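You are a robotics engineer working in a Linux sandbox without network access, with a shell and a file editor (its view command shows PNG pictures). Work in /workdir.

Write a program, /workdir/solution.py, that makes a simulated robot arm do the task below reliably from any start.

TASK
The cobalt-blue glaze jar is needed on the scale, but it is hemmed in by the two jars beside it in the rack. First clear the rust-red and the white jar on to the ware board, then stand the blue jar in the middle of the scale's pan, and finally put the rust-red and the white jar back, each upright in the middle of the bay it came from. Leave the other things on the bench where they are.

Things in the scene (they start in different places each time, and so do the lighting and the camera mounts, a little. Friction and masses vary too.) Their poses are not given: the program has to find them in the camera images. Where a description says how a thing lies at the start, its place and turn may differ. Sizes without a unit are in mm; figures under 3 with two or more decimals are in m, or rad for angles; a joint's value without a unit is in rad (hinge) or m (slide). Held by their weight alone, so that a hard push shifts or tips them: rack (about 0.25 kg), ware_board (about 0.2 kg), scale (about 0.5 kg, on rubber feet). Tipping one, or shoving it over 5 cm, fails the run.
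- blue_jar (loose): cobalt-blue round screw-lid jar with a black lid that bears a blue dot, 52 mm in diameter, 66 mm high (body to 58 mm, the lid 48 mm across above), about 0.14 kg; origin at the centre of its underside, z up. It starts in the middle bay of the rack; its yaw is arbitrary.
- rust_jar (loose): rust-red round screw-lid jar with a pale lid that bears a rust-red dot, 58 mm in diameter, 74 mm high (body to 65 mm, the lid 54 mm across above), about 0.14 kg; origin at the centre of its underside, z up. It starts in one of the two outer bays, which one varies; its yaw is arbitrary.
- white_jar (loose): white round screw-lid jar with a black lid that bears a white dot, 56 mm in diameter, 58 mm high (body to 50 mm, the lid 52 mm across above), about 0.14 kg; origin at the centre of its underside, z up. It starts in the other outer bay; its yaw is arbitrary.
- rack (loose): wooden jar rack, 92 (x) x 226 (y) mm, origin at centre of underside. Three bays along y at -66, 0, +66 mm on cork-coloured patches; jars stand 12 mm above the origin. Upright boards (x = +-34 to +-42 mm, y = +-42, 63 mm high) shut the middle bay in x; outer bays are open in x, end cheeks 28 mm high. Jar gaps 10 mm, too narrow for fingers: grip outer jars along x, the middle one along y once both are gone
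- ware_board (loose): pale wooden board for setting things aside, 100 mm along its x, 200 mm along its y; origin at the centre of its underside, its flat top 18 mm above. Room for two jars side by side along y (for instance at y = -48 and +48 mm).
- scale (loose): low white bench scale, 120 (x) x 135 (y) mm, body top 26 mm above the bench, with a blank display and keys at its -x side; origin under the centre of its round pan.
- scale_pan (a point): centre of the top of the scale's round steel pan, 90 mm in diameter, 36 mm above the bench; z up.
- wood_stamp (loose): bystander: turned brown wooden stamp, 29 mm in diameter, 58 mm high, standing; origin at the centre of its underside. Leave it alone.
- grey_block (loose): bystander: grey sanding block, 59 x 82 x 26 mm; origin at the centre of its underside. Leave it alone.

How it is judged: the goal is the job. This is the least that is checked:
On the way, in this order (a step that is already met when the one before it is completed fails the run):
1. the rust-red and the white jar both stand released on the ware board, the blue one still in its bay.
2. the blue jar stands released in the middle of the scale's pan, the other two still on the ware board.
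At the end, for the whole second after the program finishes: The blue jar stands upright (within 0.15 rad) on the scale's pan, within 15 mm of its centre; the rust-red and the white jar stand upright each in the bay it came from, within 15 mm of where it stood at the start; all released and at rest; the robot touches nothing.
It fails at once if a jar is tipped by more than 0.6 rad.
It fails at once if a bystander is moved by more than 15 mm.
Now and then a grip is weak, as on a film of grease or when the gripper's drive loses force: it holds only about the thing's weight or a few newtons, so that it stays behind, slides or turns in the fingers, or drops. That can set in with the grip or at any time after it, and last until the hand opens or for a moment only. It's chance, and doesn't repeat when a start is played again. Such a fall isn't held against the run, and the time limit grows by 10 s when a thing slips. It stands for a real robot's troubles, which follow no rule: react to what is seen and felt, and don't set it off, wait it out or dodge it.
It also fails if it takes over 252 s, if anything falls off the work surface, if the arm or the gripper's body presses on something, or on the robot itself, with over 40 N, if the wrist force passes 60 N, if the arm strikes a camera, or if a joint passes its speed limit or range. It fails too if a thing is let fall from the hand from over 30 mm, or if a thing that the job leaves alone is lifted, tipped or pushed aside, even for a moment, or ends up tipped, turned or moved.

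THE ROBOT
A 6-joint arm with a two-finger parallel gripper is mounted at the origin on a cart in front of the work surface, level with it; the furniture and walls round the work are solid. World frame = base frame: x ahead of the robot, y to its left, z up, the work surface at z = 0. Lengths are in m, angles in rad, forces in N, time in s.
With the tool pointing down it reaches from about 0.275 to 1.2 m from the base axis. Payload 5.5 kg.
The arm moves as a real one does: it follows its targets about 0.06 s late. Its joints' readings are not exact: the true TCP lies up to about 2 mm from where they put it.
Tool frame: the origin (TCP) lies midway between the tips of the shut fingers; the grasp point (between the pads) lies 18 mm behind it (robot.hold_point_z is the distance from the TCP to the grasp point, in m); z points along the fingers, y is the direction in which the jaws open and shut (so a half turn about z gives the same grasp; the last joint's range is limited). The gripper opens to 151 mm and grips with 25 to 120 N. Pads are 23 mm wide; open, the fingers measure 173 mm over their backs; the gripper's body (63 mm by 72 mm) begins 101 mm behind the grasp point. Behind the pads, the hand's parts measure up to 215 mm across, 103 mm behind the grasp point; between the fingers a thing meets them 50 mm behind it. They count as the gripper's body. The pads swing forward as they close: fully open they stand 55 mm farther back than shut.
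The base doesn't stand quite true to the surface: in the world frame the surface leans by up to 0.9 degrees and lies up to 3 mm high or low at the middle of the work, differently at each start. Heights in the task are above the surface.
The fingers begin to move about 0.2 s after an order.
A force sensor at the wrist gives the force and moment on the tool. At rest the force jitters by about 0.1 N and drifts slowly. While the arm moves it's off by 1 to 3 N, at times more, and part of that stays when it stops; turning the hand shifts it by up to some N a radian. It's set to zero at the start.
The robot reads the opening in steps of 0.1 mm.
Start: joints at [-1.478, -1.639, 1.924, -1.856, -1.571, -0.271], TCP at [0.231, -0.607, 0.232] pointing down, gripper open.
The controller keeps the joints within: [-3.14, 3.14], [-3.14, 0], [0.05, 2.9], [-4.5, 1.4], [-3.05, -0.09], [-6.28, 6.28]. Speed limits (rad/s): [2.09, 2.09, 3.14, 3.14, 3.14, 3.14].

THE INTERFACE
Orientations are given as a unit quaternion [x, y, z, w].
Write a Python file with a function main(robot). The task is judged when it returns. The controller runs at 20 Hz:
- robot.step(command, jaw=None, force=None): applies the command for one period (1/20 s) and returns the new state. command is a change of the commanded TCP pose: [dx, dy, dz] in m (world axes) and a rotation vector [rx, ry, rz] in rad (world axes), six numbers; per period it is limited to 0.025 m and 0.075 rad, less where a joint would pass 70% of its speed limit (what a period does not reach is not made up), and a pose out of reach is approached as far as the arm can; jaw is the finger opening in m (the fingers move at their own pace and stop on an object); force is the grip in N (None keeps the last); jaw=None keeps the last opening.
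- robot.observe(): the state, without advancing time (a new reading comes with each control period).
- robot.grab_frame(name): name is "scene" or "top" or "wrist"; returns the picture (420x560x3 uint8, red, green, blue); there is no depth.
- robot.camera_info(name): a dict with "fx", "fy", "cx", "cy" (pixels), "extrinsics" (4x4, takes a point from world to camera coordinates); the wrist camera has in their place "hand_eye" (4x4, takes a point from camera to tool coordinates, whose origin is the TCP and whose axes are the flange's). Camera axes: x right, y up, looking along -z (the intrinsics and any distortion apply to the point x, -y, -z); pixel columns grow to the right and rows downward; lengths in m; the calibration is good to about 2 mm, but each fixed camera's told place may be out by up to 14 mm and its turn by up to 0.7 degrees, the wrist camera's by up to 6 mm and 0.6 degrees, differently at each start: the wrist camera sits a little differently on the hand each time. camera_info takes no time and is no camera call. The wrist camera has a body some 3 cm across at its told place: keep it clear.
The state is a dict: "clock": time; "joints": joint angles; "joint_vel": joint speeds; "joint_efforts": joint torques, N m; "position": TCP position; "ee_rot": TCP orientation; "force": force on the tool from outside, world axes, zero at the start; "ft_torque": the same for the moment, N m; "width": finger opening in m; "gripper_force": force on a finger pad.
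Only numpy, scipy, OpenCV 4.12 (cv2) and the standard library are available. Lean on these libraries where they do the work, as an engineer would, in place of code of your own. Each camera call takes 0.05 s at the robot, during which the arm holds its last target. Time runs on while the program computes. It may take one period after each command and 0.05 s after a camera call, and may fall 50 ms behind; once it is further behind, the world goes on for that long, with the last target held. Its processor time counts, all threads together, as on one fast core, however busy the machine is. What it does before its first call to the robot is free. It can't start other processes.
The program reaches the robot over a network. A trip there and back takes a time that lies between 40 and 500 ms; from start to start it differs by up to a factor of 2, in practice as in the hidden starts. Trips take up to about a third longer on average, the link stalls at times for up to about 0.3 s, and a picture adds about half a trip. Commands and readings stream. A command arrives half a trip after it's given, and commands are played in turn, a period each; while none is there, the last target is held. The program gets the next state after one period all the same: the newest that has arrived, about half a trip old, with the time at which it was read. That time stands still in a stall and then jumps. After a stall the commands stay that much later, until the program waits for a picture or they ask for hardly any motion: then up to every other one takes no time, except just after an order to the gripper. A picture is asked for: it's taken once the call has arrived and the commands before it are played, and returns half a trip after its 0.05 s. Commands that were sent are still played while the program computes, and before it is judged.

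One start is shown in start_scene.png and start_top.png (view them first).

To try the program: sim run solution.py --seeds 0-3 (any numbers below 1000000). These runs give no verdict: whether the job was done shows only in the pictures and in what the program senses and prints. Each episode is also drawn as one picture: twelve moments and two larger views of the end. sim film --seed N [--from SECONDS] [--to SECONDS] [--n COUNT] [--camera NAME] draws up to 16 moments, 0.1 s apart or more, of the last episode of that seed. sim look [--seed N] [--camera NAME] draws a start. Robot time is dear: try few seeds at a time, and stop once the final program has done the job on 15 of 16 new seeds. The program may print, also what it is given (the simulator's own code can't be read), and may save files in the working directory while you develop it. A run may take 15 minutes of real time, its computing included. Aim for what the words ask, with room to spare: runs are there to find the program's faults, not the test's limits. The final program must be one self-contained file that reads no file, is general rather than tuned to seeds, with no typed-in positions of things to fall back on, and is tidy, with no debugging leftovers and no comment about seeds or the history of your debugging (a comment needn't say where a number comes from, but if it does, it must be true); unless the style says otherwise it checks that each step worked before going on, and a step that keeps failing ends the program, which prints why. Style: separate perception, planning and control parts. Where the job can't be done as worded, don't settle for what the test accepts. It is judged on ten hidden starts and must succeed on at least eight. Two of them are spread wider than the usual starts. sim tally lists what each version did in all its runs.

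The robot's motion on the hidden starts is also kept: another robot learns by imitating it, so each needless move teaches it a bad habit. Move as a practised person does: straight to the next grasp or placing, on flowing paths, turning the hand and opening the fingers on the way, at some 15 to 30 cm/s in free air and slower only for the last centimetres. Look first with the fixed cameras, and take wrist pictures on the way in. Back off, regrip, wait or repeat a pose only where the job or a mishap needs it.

```bash
cd /workdir; ls -la; sim --help; sim run --help; sim look --help; sim film --help; nproc
```

View /workdir/start_scene.png

View /workdir/start_top.png

```text
total 612
drwxr-xr-x  3 agent agent   4096 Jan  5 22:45 .
drwxr-xr-x 23 root  root    4096 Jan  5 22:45 ..
drwxr-xr-x  2 agent agent   4096 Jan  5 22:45 pics
-rw-r--r--  1 agent agent 342958 Jan  1  1970 start_scene.png
-rw-r--r--  1 agent agent 270315 Jan  1  1970 start_top.png
usage: sim [-h] {run,look,film,tally} ...

positional arguments:
  {run,look,film,tally}

options:
  -h, --help            show this help message and exit
usage: sim run [-h] [--seeds SEEDS] [--film] program

positional arguments:
  program

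options:
  -h, --help     show this help message and exit
  --seeds SEEDS
  --film
usage: sim look [-h] [--seed SEED] [--camera CAMERA]

options:
  -h, --help       show this help message and exit
  --seed SEED
  --camera CAMERA
usage: sim film [-h] [--seed SEED] [--from START] [--to STOP] [--n N]
                [--camera CAMERA]

options:
  -h, --help       show this help message and exit
  --seed SEED
  --from START
  --to STOP
  --n N
  --camera CAMERA
4
```

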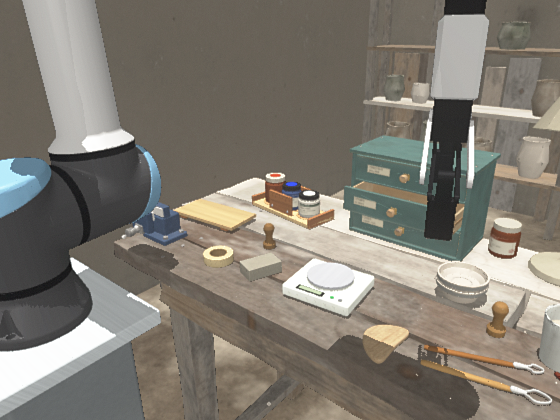

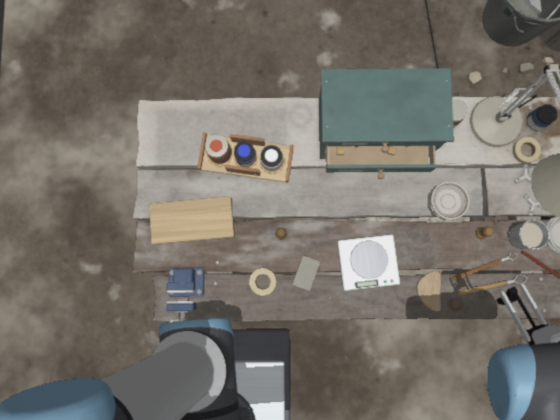

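```bash
cd /workdir; for s in 1 2 3 4 5 6 7 8; do sim look --seed $s --camera top; done; sim look --seed 1 --camera wrist; sim look --seed 1; ls pics; sim tally; python3 -c "import cv2,scipy;print(cv2.__version__)"
```

```text
picture: /workdir/pics/look_1.png
picture: /workdir/pics/look_2.png
picture: /workdir/pics/look_3.png
picture: /workdir/pics/look_4.png
picture: /workdir/pics/look_5.png
picture: /workdir/pics/look_6.png
picture: /workdir/pics/look_7.png
picture: /workdir/pics/look_8.png
picture: /workdir/pics/look_9.png
picture: /workdir/pics/look_10.png
look_1.png
look_10.png
look_2.png
look_3.png
look_4.png
look_5.png
look_6.png
look_7.png
look_8.png
look_9.png
no runs yet
4.12.0
```

```bash
cd /workdir; python3 -c "
import cv2,numpy as np
I=[cv2.imread(f'pics/look_{i}.png') for i in range(1,11)]
print([i.shape for i in I])
I=[cv2.resize(i,(560,420)) for i in I]
cv2.imwrite('m.png',np.vstack([np.hstack(I[k:k+3]) for k in (0,3,6)]))"
```

View /workdir/m.png

```text
[(420, 560, 3), (420, 560, 3), (420, 560, 3), (420, 560, 3), (420, 560, 3), (420, 560, 3), (420, 560, 3), (420, 560, 3), (420, 560, 3), (420, 560, 3)]
```

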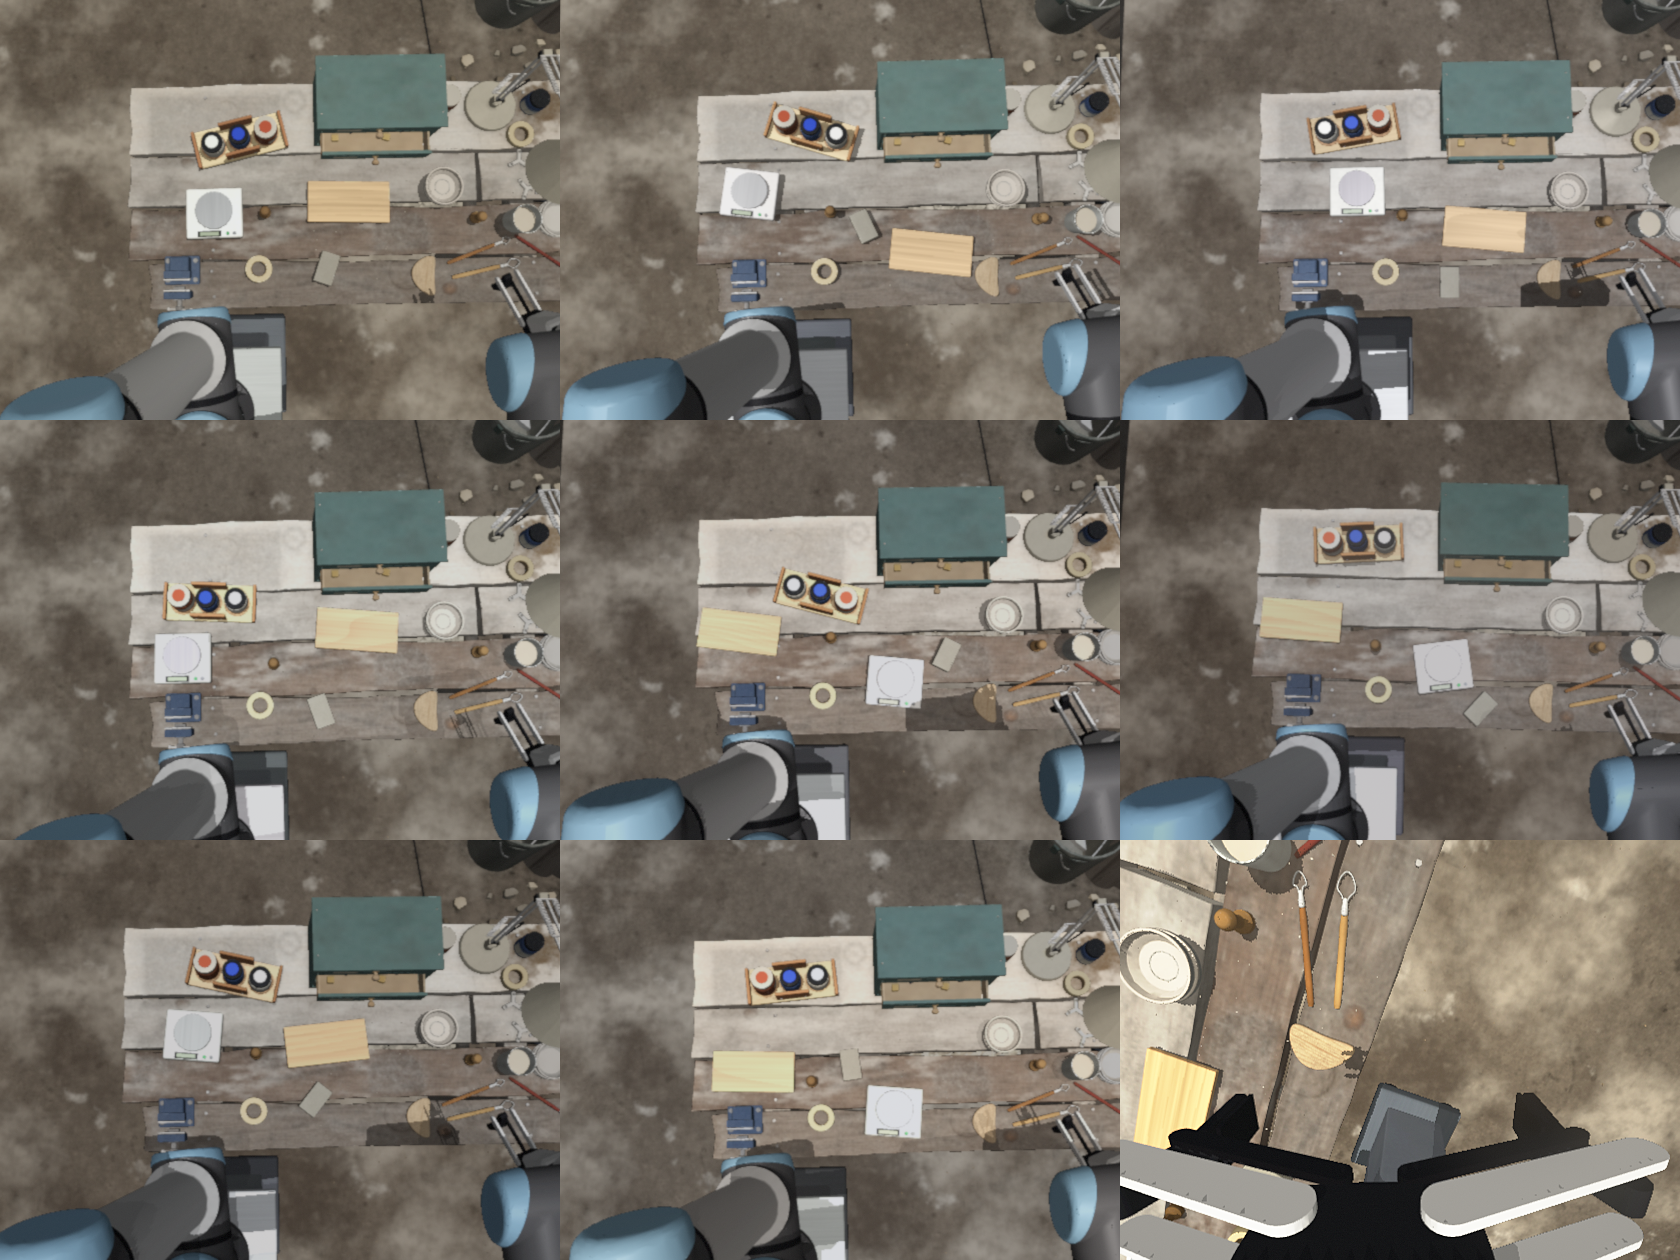

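```bash
cd /workdir; mkdir -p dev; cat > probe.py <<'E'
import numpy as np, cv2, pickle, time
def main(robot):
    np.set_printoptions(precision=4,suppress=True,linewidth=150)
    print([a for a in dir(robot) if not a.startswith('_')], robot.hold_point_z)
    info={n:robot.camera_info(n) for n in ('scene','top','wrist')}
    print(info)
    s=robot.observe(); print(s)
    im={}
    for n in info:
        im[n]=robot.grab_frame(n); print(n,robot.observe()['clock'])
    pickle.dump((info,im,s),open('dev/p0.pkl','wb'))
    for i in range(40):
        s=robot.step([0,0,0.01 if i<10 else 0,0,0,0],jaw=0.08)
        print(i,s['clock'],s['position'],s['width'],s['force'],s['gripper_force'])
    cv2.imwrite('dev/w80.png',robot.grab_frame('wrist')[...,::-1])
    cv2.imwrite('dev/s80.png',robot.grab_frame('scene')[...,::-1])
E
sim run probe.py --seeds 1
```

```text
seed 1: ran (6.89 s)
  peaks (forces smoothed over 0.04 s; joint_speed as a share of its limit): {'wrist_N': 4.12, 'joint_speed': 0.12}
  printed:
    ['MotionError', 'camera_info', 'grab_frame', 'hold_point_z', 'observe', 'step'] 0.018
    {'scene': {'fx': 452.86799946548376, 'fy': 452.86799946548376, 'cx': 279.47476784457626, 'cy': 209.41065008494465, 'extrinsics': array([[ 0.6395, -0.7687, -0.0129, -0.4523],
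           [ 0.3028,  0.2364,  0.9233, -0.17  ],
           [-0.7066, -0.5944,  0.3839, -0.7892],
           [ 0.    ,  0.    ,  0.    ,  1.    ]])}, 'top': {'fx': 552.5547153437108, 'fy': 552.5547153437108, 'cx': 281.0120110481587, 'cy': 204.82170234138692, 'extrinsics': array([[-0.0189, -0.9998,  0.0005, -0.1408],
           [ 0.996 , -0.0188,  0.0874, -0.4853],
           [-0.0874,  0.0022,  0.9962, -1.3154],
           [ 0.    ,  0.    ,  0.    ,  1.    ]])}, 'wrist': {'fx': 323.5863622054583, 'fy': 323.5863622054583, 'cx': 283.2499278619002, 'cy': 215.04941994109004, 'hand_eye': array([[-0.0001,  0.94  ,  0.3411,  0.0917],
           [ 1.    ,  0.0004, -0.0007,  0.0061],
           [-0.0008,  0.3411, -0.94  , -0.2241],
           [ 0.    ,  0.    ,  0.    ,  1.    ]])}}
    {'clock': 0.0, 'joints': array([-1.478 , -1.6387,  1.9242, -1.8563, -1.5708, -0.271 ]), 'joint_vel': array([-0.0004,  0.0005, -0.0011, -0.0008,  0.0035,  0.0013]), 'joint_efforts': array([  0.5386, -40.1933, -47.1767,  -4.5518,   0.0805,   0.0313]), 'position': array([ 0.2313, -0.6075,  0.232 ]), 'ee_rot': array([ 0.8234, -0.5675,  0.    ,  0.    ]), 'force': array([0., 0., 0.]), 'ft_torque': array([0.0144, 0.0096, 0.0054]), 'gripper_force': 0.0, 'width': 0.15079800000000002}
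    scene 0.475
    top 1.125
    wrist 1.8917
    0 1.9417 [ 0.2313 -0.6075  0.232 ] 0.15079800000000002 [ 0.1682 -0.0457  0.0707] 0.0
    1 2.0 [ 0.2313 -0.6075  0.232 ] 0.15079800000000002 [ 0.0389 -0.1089  0.0428] 0.0
    2 2.05 [ 0.2313 -0.6075  0.232 ] 0.15079800000000002 [0.0941 0.2244 0.2203] 0.0
    3 2.075 [ 0.2313 -0.6075  0.232 ] 0.15079800000000002 [ 0.0187 -0.0471 -0.0338] 0.0
    4 2.125 [ 0.2313 -0.6075  0.232 ] 0.15079800000000002 [ 0.141  -0.1312  0.103 ] 0.0
    5 2.1833 [ 0.2313 -0.6075  0.232 ] 0.15079800000000002 [-0.0942  0.2047 -0.1637] 0.0
    6 2.2333 [ 0.2313 -0.6075  0.232 ] 0.15079800000000002 [ 0.0369 -0.1283  0.0523] 0.0
    7 2.2583 [ 0.2313 -0.6075  0.232 ] 0.15079800000000002 [-0.1482  0.0783  0.3051] 0.0
    8 2.3083 [ 0.2313 -0.6075  0.232 ] 0.15079800000000002 [0.0584 0.1471 0.1371] 0.0
    9 2.4 [ 0.2312 -0.6069  0.2339] 0.15079800000000002 [-0.056   0.0811 -5.5181] 0.0
    10 2.45 [ 0.2312 -0.6066  0.2417] 0.15079800000000002 [ 0.0127 -0.2688 -1.656 ] 0.0
    11 2.5 [ 0.2312 -0.6071  0.2522] 0.15079800000000002 [0.5285 0.5059 0.0242] 0.0
    12 2.5333 [ 0.2313 -0.6075  0.2586] 0.15079800000000002 [-0.1645  0.4325  4.5453] 0.0
    13 2.575 [ 0.2313 -0.6076  0.2654] 0.14796900000000002 [ 0.1769  0.8154 -1.8756] 0.0
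    14 2.625 [ 0.2313 -0.6074  0.2745] 0.142803 [ 0.094   0.7478 -0.2227] 0.0
    15 2.675 [ 0.2313 -0.6074  0.2845] 0.13653 [0.57   0.0285 0.4811] 0.0
    16 2.75 [ 0.2313 -0.6075  0.2996] 0.125583 [ 0.2237 -0.1203  0.7943] 0.0
    17 2.8 [ 0.2313 -0.6075  0.3097] 0.117219 [-0.0962  0.0082  0.7185] 0.0
    18 2.85 [ 0.2313 -0.6075  0.3197] 0.108117 [0.5685 0.0435 0.0687] 0.0
    19 2.9 [ 0.2313 -0.6077  0.329 ] 0.098277 [-0.508   0.459   5.3724] 0.0
    20 2.95 [ 0.2314 -0.6083  0.3331] 0.08782200000000001 [-0.202  -0.1915  2.5996] 0.0
    21 3.0 [ 0.2313 -0.608   0.3331] 0.08056500000000001 [-0.4806  0.1157  0.0767] 0.0
    22 3.0083 [ 0.2313 -0.6079  0.333 ] 0.080319 [-0.2409  0.2295 -0.1497] 0.0
    23 3.05 [ 0.2313 -0.6077  0.3325] 0.080073 [ 0.0945  0.0533 -0.3086] 0.0
    24 3.1 [ 0.2313 -0.6075  0.3322] 0.07995000000000001 [-0.1925  0.2949  0.0984] 0.0
    25 3.1333 [ 0.2313 -0.6075  0.3321] 0.07995000000000001 [-0.2571  0.1642  0.3863] 0.0
    26 3.1833 [ 0.2313 -0.6075  0.332 ] 0.07995000000000001 [0.1164 0.4804 0.0653] 0.0
    27 3.3 [ 0.2313 -0.6075  0.332 ] 0.07995000000000001 [-0.247  -0.1507  0.1788] 0.0
    28 3.35 [ 0.2313 -0.6075  0.332 ] 0.07995000000000001 [ 0.0817 -0.1653  0.2839] 0.0
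    29 3.4 [ 0.2313 -0.6075  0.332 ] 0.07995000000000001 [0.0931 0.3036 0.383 ] 0.0
    30 3.45 [ 0.2313 -0.6075  0.332 ] 0.07995000000000001 [-0.0493  0.5319 -0.001 ] 0.0
    31 3.4833 [ 0.2313 -0.6075  0.332 ] 0.07995000000000001 [0.1874 0.36   0.0885] 0.0
    32 3.5333 [ 0.2313 -0.6075  0.332 ] 0.07995000000000001 [0.0263 0.224  0.1569] 0.0
    33 3.6 [ 0.2313 -0.6075  0.332 ] 0.07995000000000001 [ 0.1289  0.2683 -0.1629] 0.0
    34 3.65 [ 0.2313 -0.6075  0.332 ] 0.07995000000000001 [-0.0179  0.2335 -0.0157] 0.0
    35 3.7 [ 0.2313 -0.6075  0.332 ] 0.07995000000000001 [0.1113 0.1259 0.0454] 0.0
    36 3.75 [ 0.2313 -0.6075  0.332 ] 0.07995000000000001 [ 0.2956  0.2137 -0.0202] 0.0
    37 3.8 [ 0.2313 -0.6075  0.332 ] 0.07995000000000001 [0.2336 0.2256 0.0275] 0.0
    38 3.85 [ 0.2313 -0.6075  0.332 ] 0.07995000000000001 [0.1697 0.3366 0.1012] 0.0
    39 3.9 [ 0.2313 -0.6075  0.332 ] 0.07995000000000001 [-0.0753  0.3132  0.1481] 0.0
seed 1 drawn, picture: /workdir/pics/film_1_1.png
1 run
```

```bash
cd /workdir; python3 -c "
import cv2,numpy as np,pickle
info,im,s=pickle.load(open('dev/p0.pkl','rb'))
for n in ('scene','top'): print(np.linalg.inv(info[n]['extrinsics'])[:3,3])
a=cv2.resize(im['top'][40:320,110:560,::-1],None,fx=3.5,fy=3.5,interpolation=cv2.INTER_CUBIC)
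cv2.imwrite('m.png',a)
cv2.imwrite('m2.png',cv2.resize(im['scene'][...,::-1],None,fx=2.5,fy=2.5,interpolation=cv2.INTER_CUBIC))"
```

View /workdir/m.png

View /workdir/m2.png

View /workdir/pics/film_1_1.png

```text
[-0.21689533 -0.77654239  0.45411266]
[ 0.36571762 -0.14708722  1.3529166 ]
```

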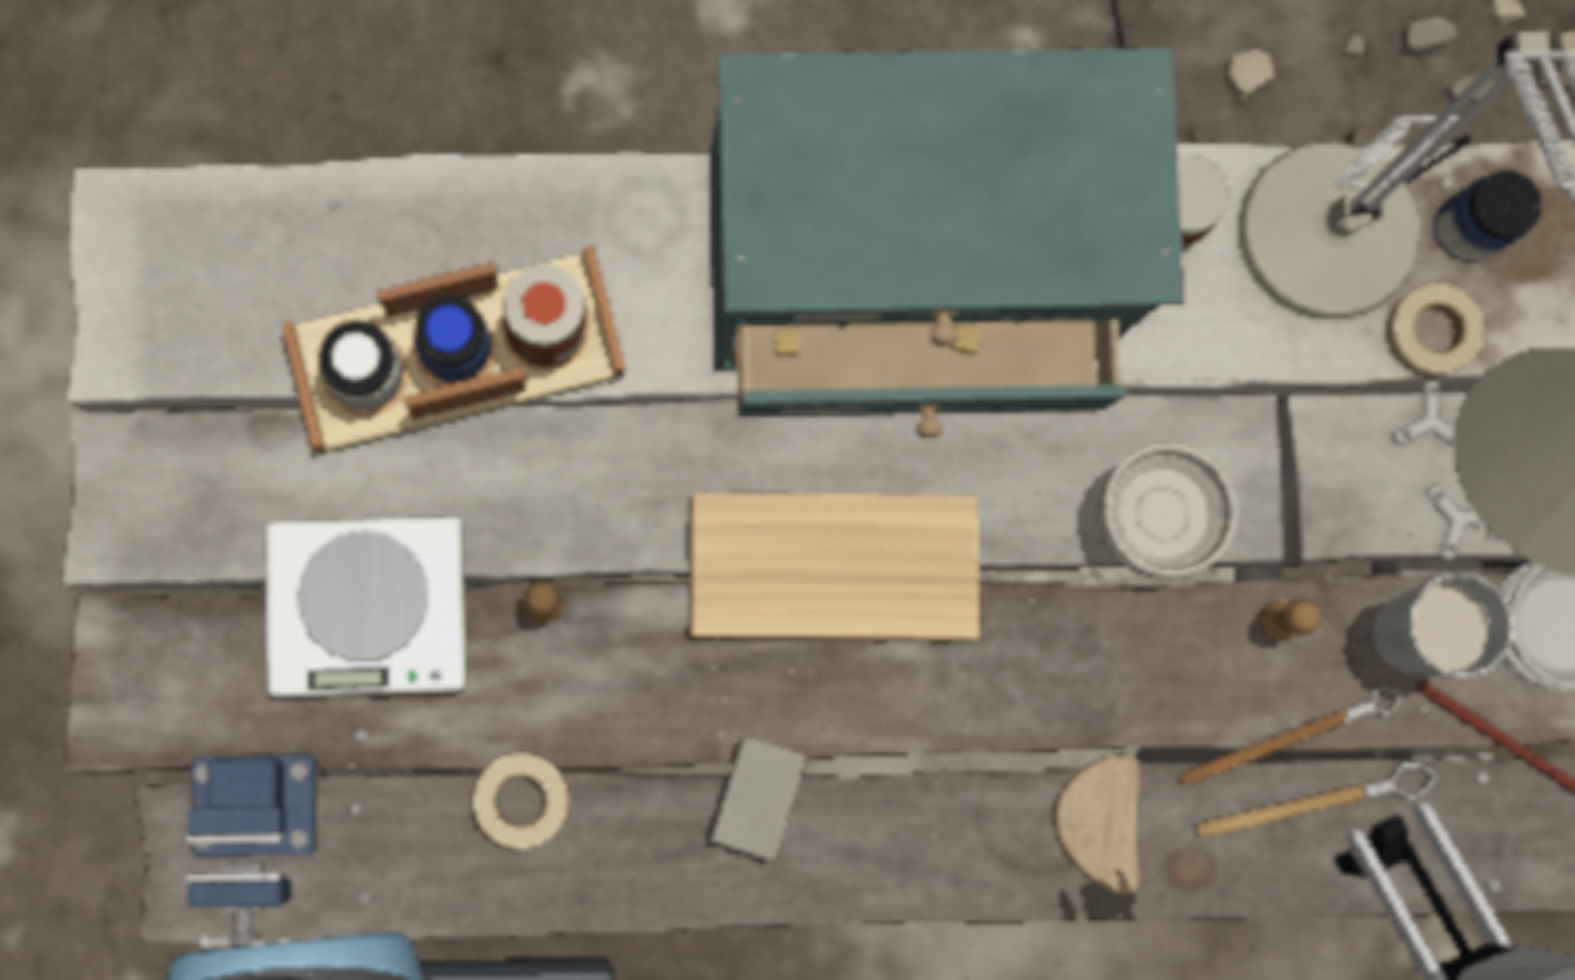

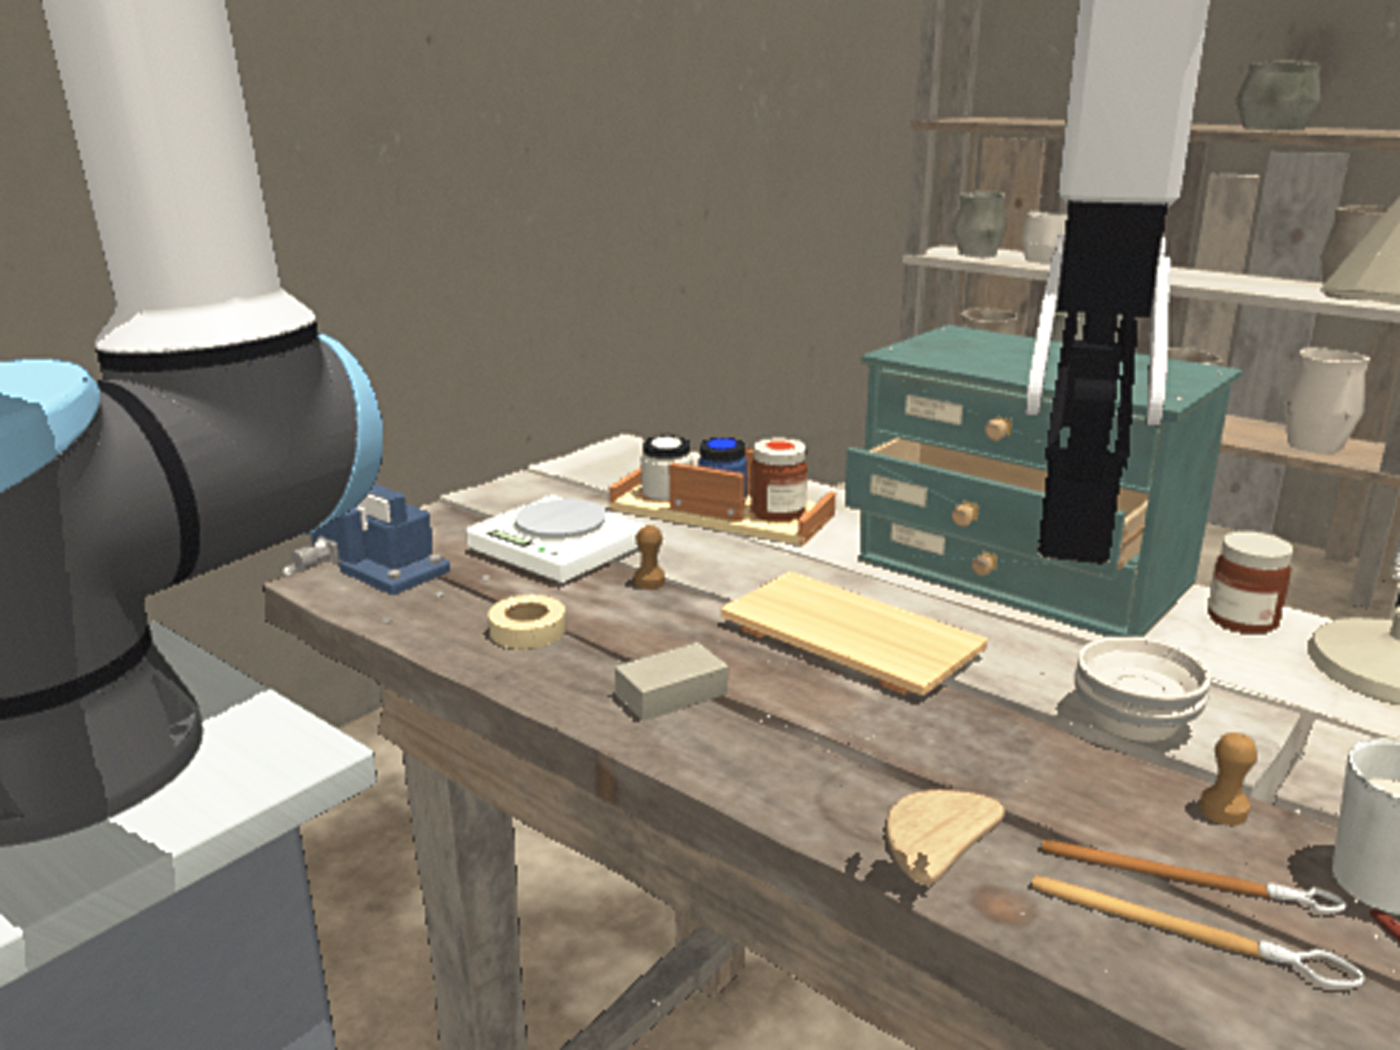

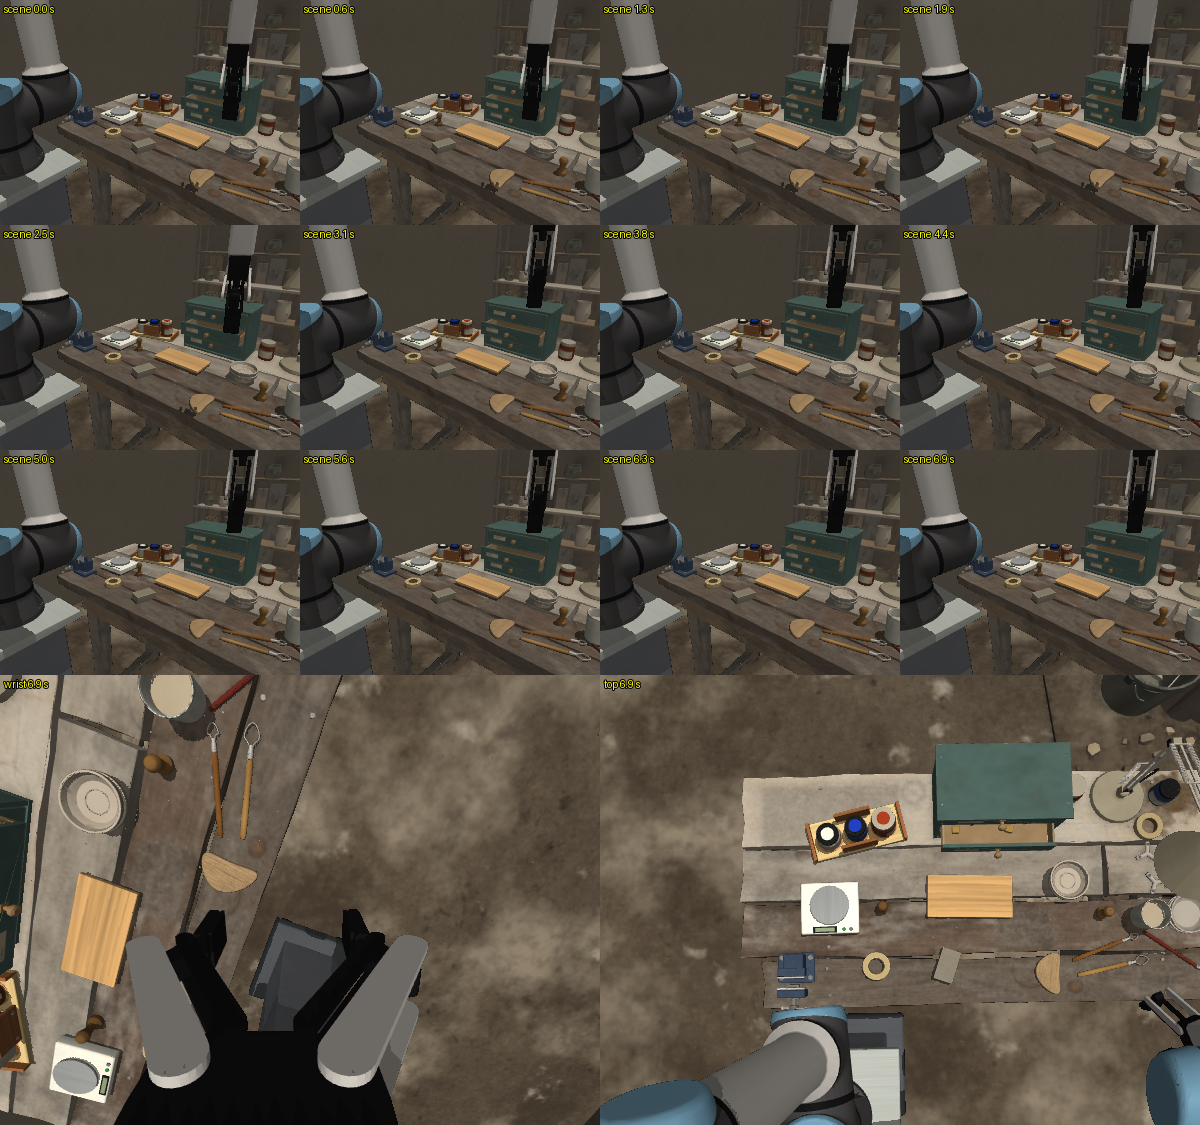

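```bash
cd /workdir; cat > probe2.py <<'E'
import numpy as np, cv2, pickle, time
from scipy.spatial.transform import Rotation as R
def main(robot):
    np.set_printoptions(precision=4,suppress=True,linewidth=150)
    info={n:robot.camera_info(n) for n in ('scene','top','wrist')}
    s=robot.observe(); m=R.from_quat(s['ee_rot']).as_matrix()
    cur=np.r_[s['position'],np.arctan2(m[1,0],m[0,0])]
    D=[]
    def pic(n='wrist'):
        for _ in range(5): robot.step(np.zeros(6))
        im=robot.grab_frame(n); s=robot.observe(); D.append((n,im,s)); return im,s
    def go(p,jaw=None,v=0.2):
        nonlocal cur
        p=np.array(p,float); d=p-cur
        n=int(max(np.linalg.norm(d[:3])/v,abs(d[3])/0.8,0.5)*20)
        for k in np.diff((1-np.cos(np.linspace(0,np.pi,n+1)))/2):
            robot.step([*(d[:3]*k),0,0,d[3]*k],jaw=jaw)
        cur=p
    def blue(im,I,T,z):
        f=im.astype(int); mk=((f[...,2]>120)&(f[...,2]-f[...,0]>80)&(f[...,2]-f[...,1]>70)).astype(np.uint8)
        n,l,st,c=cv2.connectedComponentsWithStats(mk); u,v=c[1+np.argmax(st[1:,4])]
        d=T[:3,:3]@[(u-I['cx'])/I['fx'],-(v-I['cy'])/I['fy'],-1]
        return T[:3,3]+d*(z-T[2,3])/d[2]
    im,s=pic('top'); b=blue(im,info['top'],np.linalg.inv(info['top']['extrinsics']),0.078); print(b)
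    pic()
    h=np.pi/2
    go([0.5,-0.25,0.22,-h],0.085); pic()
    E=[]
    for p in ([b[0],b[1]-0.06,0.14,-h],[b[0],b[1],0.12,-h],[b[0],b[1],0.12,-2*h],[b[0]-.1,b[1],0.25,-1.5*h],[b[0]-.1,b[1]+.1,0.16,-.5*h],[b[0]-0.05,b[1],0.14,h],[b[0],b[1],0.12,0]):
        go(p); im,s=pic()
        T=np.eye(4);T[:3,:3]=R.from_quat(s['ee_rot']).as_matrix();T[:3,3]=s['position']
        E.append(blue(im,info['wrist'],T@info['wrist']['hand_eye'],0.078)); print(E[-1],s['position']-cur[:3])
    b=(E[2]+E[6])/2
    a=np.radians(-15.0+1.0)*-1
    r=b[:2]+0.066*np.array([np.sin(a),-np.cos(a)])
    go([*r,0.12,-h+a]); pic(); pic('scene')
    go([*r,0.036,-h+a],v=0.08); pic()
    def log(s): print(s['clock'],round(cur[2],4),s['position'],round(s['width'],4),s['force'],round(s['gripper_force'],1))
    for i in range(24): log(robot.step(np.zeros(6),jaw=0.0,force=25))
    pic(); pic('scene')
    go([*r,0.06,-h+a],v=0.05); pic()
    go([*r,0.039,-h+a],v=0.05); im,s=pic(); f0=s['force'][2]
    for i in range(40):
        s=robot.step([0,0,-0.00025,0,0,0]); cur[2]-=0.00025; log(s)
        if s['force'][2]-f0>5: break
    for i in range(16): log(robot.step(np.zeros(6)))
    pic()
    for i in range(20): log(robot.step(np.zeros(6),jaw=0.085))
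    pic(); go([*r,0.14,-h+a]); pic()
    go([0.35,-0.4,0.1,-2*h+0.6]); pic('scene')
    pickle.dump((info,D),open('dev/p2.pkl','wb'))
E
sim run probe2.py --seeds 1; python3 -c "
import cv2,numpy as np,pickle
info,D=pickle.load(open('dev/p2.pkl','rb'))
I=[d[1][...,::-1] for d in D][1:]; print(len(I))
while len(I)<20: I.append(I[0]*0)
cv2.imwrite('m.png',np.vstack([np.hstack(I[k:k+4]) for k in range(0,20,4)]))"
```

View /workdir/m.png

```text
seed 1: stopped at 42.88 s: the arm or the gripper's body pressed on something with over 40 N (gripper body on drawer_chest_c6) (42.88 s)
  peaks (forces smoothed over 0.04 s; joint_speed as a share of its limit): {'wrist_N': 50.13, 'joint_speed': 0.44}
  printed:
    [ 0.6477 -0.052   0.078 ]
    [ 0.6647 -0.0659  0.078 ] [-0. -0. -0.]
    [ 0.6649 -0.0656  0.078 ] [ 0.  0. -0.]
    [ 0.6638 -0.0739  0.078 ] [-0.  0. -0.]
    [ 0.6624 -0.0693  0.078 ] [-0.  0.  0.]
    [ 0.6599 -0.061   0.078 ] [-0.  0. -0.]
    [ 0.6551 -0.0695  0.078 ] [ 0. -0.  0.]
    [ 0.6566 -0.0643  0.078 ] [-0. -0. -0.]
    28.9083 0.036 [ 0.6761 -0.1332  0.036 ] 0.085 [ 0.0069 -0.3124  0.2342] 0.0
    28.9667 0.036 [ 0.6761 -0.1332  0.036 ] 0.085 [ 0.1298 -0.3485  0.121 ] 0.0
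    29.0167 0.036 [ 0.6761 -0.1332  0.036 ] 0.085 [ 0.1343 -0.2083  0.1161] 0.0
    29.0583 0.036 [ 0.6761 -0.1332  0.036 ] 0.085 [-0.0987 -0.1175  0.0505] 0.0
    29.1083 0.036 [ 0.6761 -0.1332  0.036 ] 0.085 [ 0.0091 -0.1361  0.2211] 0.0
    29.15 0.036 [ 0.6761 -0.1332  0.036 ] 0.085 [ 0.213  -0.0439  0.0702] 0.0
    29.175 0.036 [ 0.6761 -0.1332  0.036 ] 0.085 [-0.2398 -0.2115  0.4146] 0.0
    29.225 0.036 [ 0.6761 -0.1332  0.036 ] 0.085 [-0.2263  0.0753  0.2771] 0.0
    29.2583 0.036 [ 0.6761 -0.1332  0.036 ] 0.085 [ 0.0112 -0.3587  0.1868] 0.0
    29.3083 0.036 [ 0.6761 -0.1332  0.036 ] 0.085 [ 0.0612 -0.3139  0.3594] 0.0
    29.35 0.036 [ 0.6761 -0.1332  0.036 ] 0.085 [ 0.0132 -0.3709 -0.1076] 0.0
    29.4 0.036 [ 0.6761 -0.1332  0.036 ] 0.085 [ 0.0553 -0.1469  0.0151] 0.0
    29.5167 0.036 [ 0.6761 -0.1331  0.036 ] 0.0844 [ 0.15   -0.1732  0.1299] 0.0
    29.5583 0.036 [ 0.6761 -0.1332  0.036 ] 0.0786 [ 0.4444 -0.0647 -0.0676] 0.0
    29.6083 0.036 [ 0.6761 -0.1332  0.036 ] 0.0707 [ 0.1674 -0.2129  0.1958] 0.0
    29.65 0.036 [ 0.6761 -0.1332  0.036 ] 0.0641 [ 0.0113 -0.097  -0.1578] 0.0
    29.7 0.036 [ 0.6761 -0.1332  0.036 ] 0.0565 [-8.051  -1.2967 16.9203] 23.0
    29.75 0.036 [ 0.6764 -0.1333  0.0362] 0.0562 [ 0.3057 -0.4375  2.3196] 26.6
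    29.8 0.036 [ 0.6764 -0.1333  0.0362] 0.0562 [ 0.0493 -0.4468  2.6304] 26.7
    29.8667 0.036 [ 0.6764 -0.1333  0.0362] 0.0562 [-0.0319 -0.3906  2.6697] 26.7
    29.9083 0.036 [ 0.6764 -0.1333  0.0362] 0.0562 [ 0.203 -0.363  2.693] 26.7
    29.9583 0.036 [ 0.6764 -0.1333  0.0362] 0.0562 [ 0.0449 -0.3124  2.4934] 26.7
    30.0 0.036 [ 0.6764 -0.1333  0.0362] 0.0562 [ 0.135  -0.3112  2.3571] 26.7
    30.05 0.036 [ 0.6764 -0.1333  0.0362] 0.0562 [-0.0975 -0.522   2.6707] 26.7
    35.1667 0.0388 [ 0.676  -0.1331  0.0389] 0.0562 [-0.0577  0.1824 -1.1027] 26.6
    35.2167 0.0385 [ 0.676  -0.1331  0.0389] 0.0562 [-0.0348 -0.1097 -1.3054] 26.6
    35.275 0.0382 [ 0.676  -0.1331  0.0389] 0.0562 [ 0.1202  0.0067 -1.0286] 26.6
    35.325 0.038 [ 0.676  -0.1331  0.0389] 0.0562 [-0.0249 -0.0505 -1.2073] 26.6
    35.375 0.0378 [ 0.676  -0.1331  0.0389] 0.0562 [ 0.3131 -0.0052 -1.2018] 26.6
    35.425 0.0375 [ 0.676  -0.1331  0.0389] 0.0562 [ 0.1147 -0.1197 -1.1001] 26.6
    35.4583 0.0372 [ 0.676  -0.1331  0.0389] 0.0562 [ 0.2337 -0.0038 -1.2315] 26.6
    35.5083 0.037 [ 0.676  -0.1331  0.0389] 0.0562 [-0.1228 -0.1121 -1.1812] 26.6
    35.5833 0.0368 [ 0.676  -0.1331  0.0389] 0.0562 [ 0.0192 -0.0717 -1.1869] 26.6
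    35.6333 0.0365 [ 0.676  -0.1331  0.0389] 0.0562 [ 0.0937 -0.1588 -1.269 ] 26.6
    35.6833 0.0362 [ 0.676  -0.1331  0.0388] 0.0562 [-0.1342 -0.1095 -0.7746] 26.6
    35.725 0.036 [ 0.676  -0.1331  0.0386] 0.0562 [-0.1504 -0.0352 -1.1907] 26.6
    35.7583 0.0357 [ 0.676  -0.1331  0.0384] 0.0562 [-0.0323  0.0076 -1.0656] 26.6
    35.8083 0.0355 [ 0.676  -0.1331  0.0382] 0.0562 [ 0.0933  0.0598 -0.9884] 26.6
    35.8833 0.0352 [ 0.676  -0.1331  0.0378] 0.0562 [ 0.2176  0.2405 -1.1754] 26.6
    35.9167 0.035 [ 0.676  -0.1331  0.0376] 0.0562 [-0.147   0.007  -1.0702] 26.6
    35.9667 0.0347 [ 0.676  -0.1331  0.0374] 0.0562 [-0.1622 -0.1147 -0.9903] 26.6
    36.0333 0.0345 [ 0.676  -0.1331  0.037 ] 0.0562 [-0.0989 -0.0429 -1.0982] 26.6
    36.0833 0.0342 [ 0.676  -0.1331  0.0368] 0.0562 [ 0.0567 -0.1711 -1.0613] 26.6
    36.125 0.034 [ 0.676  -0.1331  0.0366] 0.0562 [-0.1318 -0.1406 -1.0216] 26.6
    36.175 0.0337 [ 0.676  -0.1331  0.0363] 0.0562 [-0.1527 -0.1122 -0.7628] 26.6
    36.225 0.0335 [ 0.6761 -0.1332  0.0362] 0.0562 [-1.0272  0.3381  3.7982] 27.0
    36.275 0.0335 [ 0.6763 -0.1332  0.0362] 0.0562 [-1.5002  0.5561  6.6056] 27.1
    36.325 0.0335 [ 0.6765 -0.1333  0.0361] 0.0562 [-1.8508  0.4961  9.4941] 27.3
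    36.375 0.0335 [ 0.6766 -0.1334  0.0361] 0.0562 [-1.9798  0.7384 10.6709] 27.4
    36.4083 0.0335 [ 0.6767 -0.1334  0.0361] 0.0562 [-2.3325  0.9562 12.1362] 27.5
    36.4583 0.0335 [ 0.6768 -0.1335  0.036 ] 0.0562 [-2.7885  1.0416 15.347 ] 27.7
    36.525 0.0335 [ 0.6771 -0.1336  0.036 ] 0.0562 [-3.2526  1.4489 18.5864] 28.0
    36.575 0.0335 [ 0.6773 -0.1337  0.0359] 0.0562 [-3.7022  1.5434 21.4369] 28.1
    36.625 0.0335 [ 0.6774 -0.1337  0.0359] 0.0562 [-4.269   1.9196 23.8956] 28.3
    36.6667 0.0335 [ 0.6776 -0.1338  0.0358] 0.0562 [-4.459   2.0357 26.4702] 28.5
    36.7 0.0335 [ 0.6777 -0.1339  0.0358] 0.0562 [-4.9476  2.2112 28.4143] 28.7
    36.75 0.0335 [ 0.6779 -0.1339  0.0358] 0.0562 [-5.157   2.3378 31.1626] 28.9
    36.8333 0.0335 [ 0.678  -0.134   0.0357] 0.0562 [-5.3076  2.3532 31.1761] 28.9
    36.8583 0.0335 [ 0.678  -0.134   0.0358] 0.0562 [-5.0594  2.3767 30.79  ] 28.9
    36.8917 0.0335 [ 0.678  -0.134   0.0358] 0.0562 [-5.1748  2.4021 30.6592] 28.9
    36.9417 0.0335 [ 0.678  -0.134   0.0358] 0.0562 [-5.3102  2.5276 30.7053] 28.9
    37.0333 0.0335 [ 0.678  -0.134   0.0358] 0.0562 [-4.7673  2.2783 30.467 ] 28.9
    38.075 0.0335 [ 0.678  -0.134   0.0358] 0.0562 [-4.9174  2.271  30.6489] 28.9
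    38.1583 0.0335 [ 0.678  -0.134   0.0358] 0.0562 [-5.1056  2.314  30.4748] 28.9
    38.2083 0.0335 [ 0.678  -0.134   0.0358] 0.0562 [-4.8686  2.1555 30.6911] 28.9
    38.2583 0.0335 [ 0.678  -0.134   0.0358] 0.0562 [-4.9928  2.3038 30.491 ] 28.9
    38.3 0.0335 [ 0.678  -0.134   0.0358] 0.0562 [-5.1052  2.4625 30.5346] 28.9
    38.35 0.0335 [ 0.678  -0.134   0.0358] 0.0562 [-4.8787  2.3374 30.5047] 28.9
    38.4 0.0335 [ 0.678  -0.134   0.0358] 0.0562 [-4.8931  2.1617 30.4967] 28.9
    38.45 0.0335 [ 0.678  -0.134   0.0358] 0.0562 [-4.9804  2.2384 30.6815] 28.9
    38.4917 0.0335 [ 0.678  -0.134   0.0358] 0.0562 [-4.8497  2.438  30.4659] 28.9
    38.5417 0.0335 [ 0.678  -0.134   0.0358] 0.0562 [-4.7019  2.3919 30.5016] 28.9
    38.6 0.0335 [ 0.678  -0.134   0.0358] 0.0562 [-5.0302  2.5028 30.6192] 28.9
    38.6417 0.0335 [ 0.678  -0.134   0.0358] 0.0562 [-5.1733  2.3102 30.4195] 28.9
    38.65 0.0335 [ 0.678  -0.134   0.0358] 0.0562 [-4.9433  2.3756 30.5455] 28.9
    38.7 0.0335 [ 0.678  -0.134   0.0358] 0.0562 [-5.0757  2.3473 30.6202] 28.9
    38.8167 0.0335 [ 0.6763 -0.1332  0.0338] 0.0732 [-0.0808 -0.1162  0.5057] 0.0
    38.8583 0.0335 [ 0.6761 -0.1332  0.0336] 0.0798 [-0.0753 -0.0698  0.263 ] 0.0
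    38.9083 0.0335 [ 0.6761 -0.1332  0.0335] 0.0847 [0.2065 0.1555 0.4046] 0.0
    38.9583 0.0335 [ 0.6761 -0.1331  0.0335] 0.085 [ 0.438  -0.0287  0.1108] 0.0
    39.0083 0.0335 [ 0.6761 -0.1332  0.0335] 0.085 [-0.0109  0.097   0.4277] 0.0
    39.0583 0.0335 [ 0.6761 -0.1331  0.0335] 0.085 [ 0.1363 -0.1129  0.2576] 0.0
seed 1 drawn, picture: /workdir/pics/film_2_1.png
1 run
Traceback (most recent call last):
  File "<string>", line 3, in <module>
    info,D=pickle.load(open('dev/p2.pkl','rb'))
                       ~~~~^^^^^^^^^^^^^^^^^^^
FileNotFoundError: [Errno 2] No such file or directory: 'dev/p2.pkl'
```

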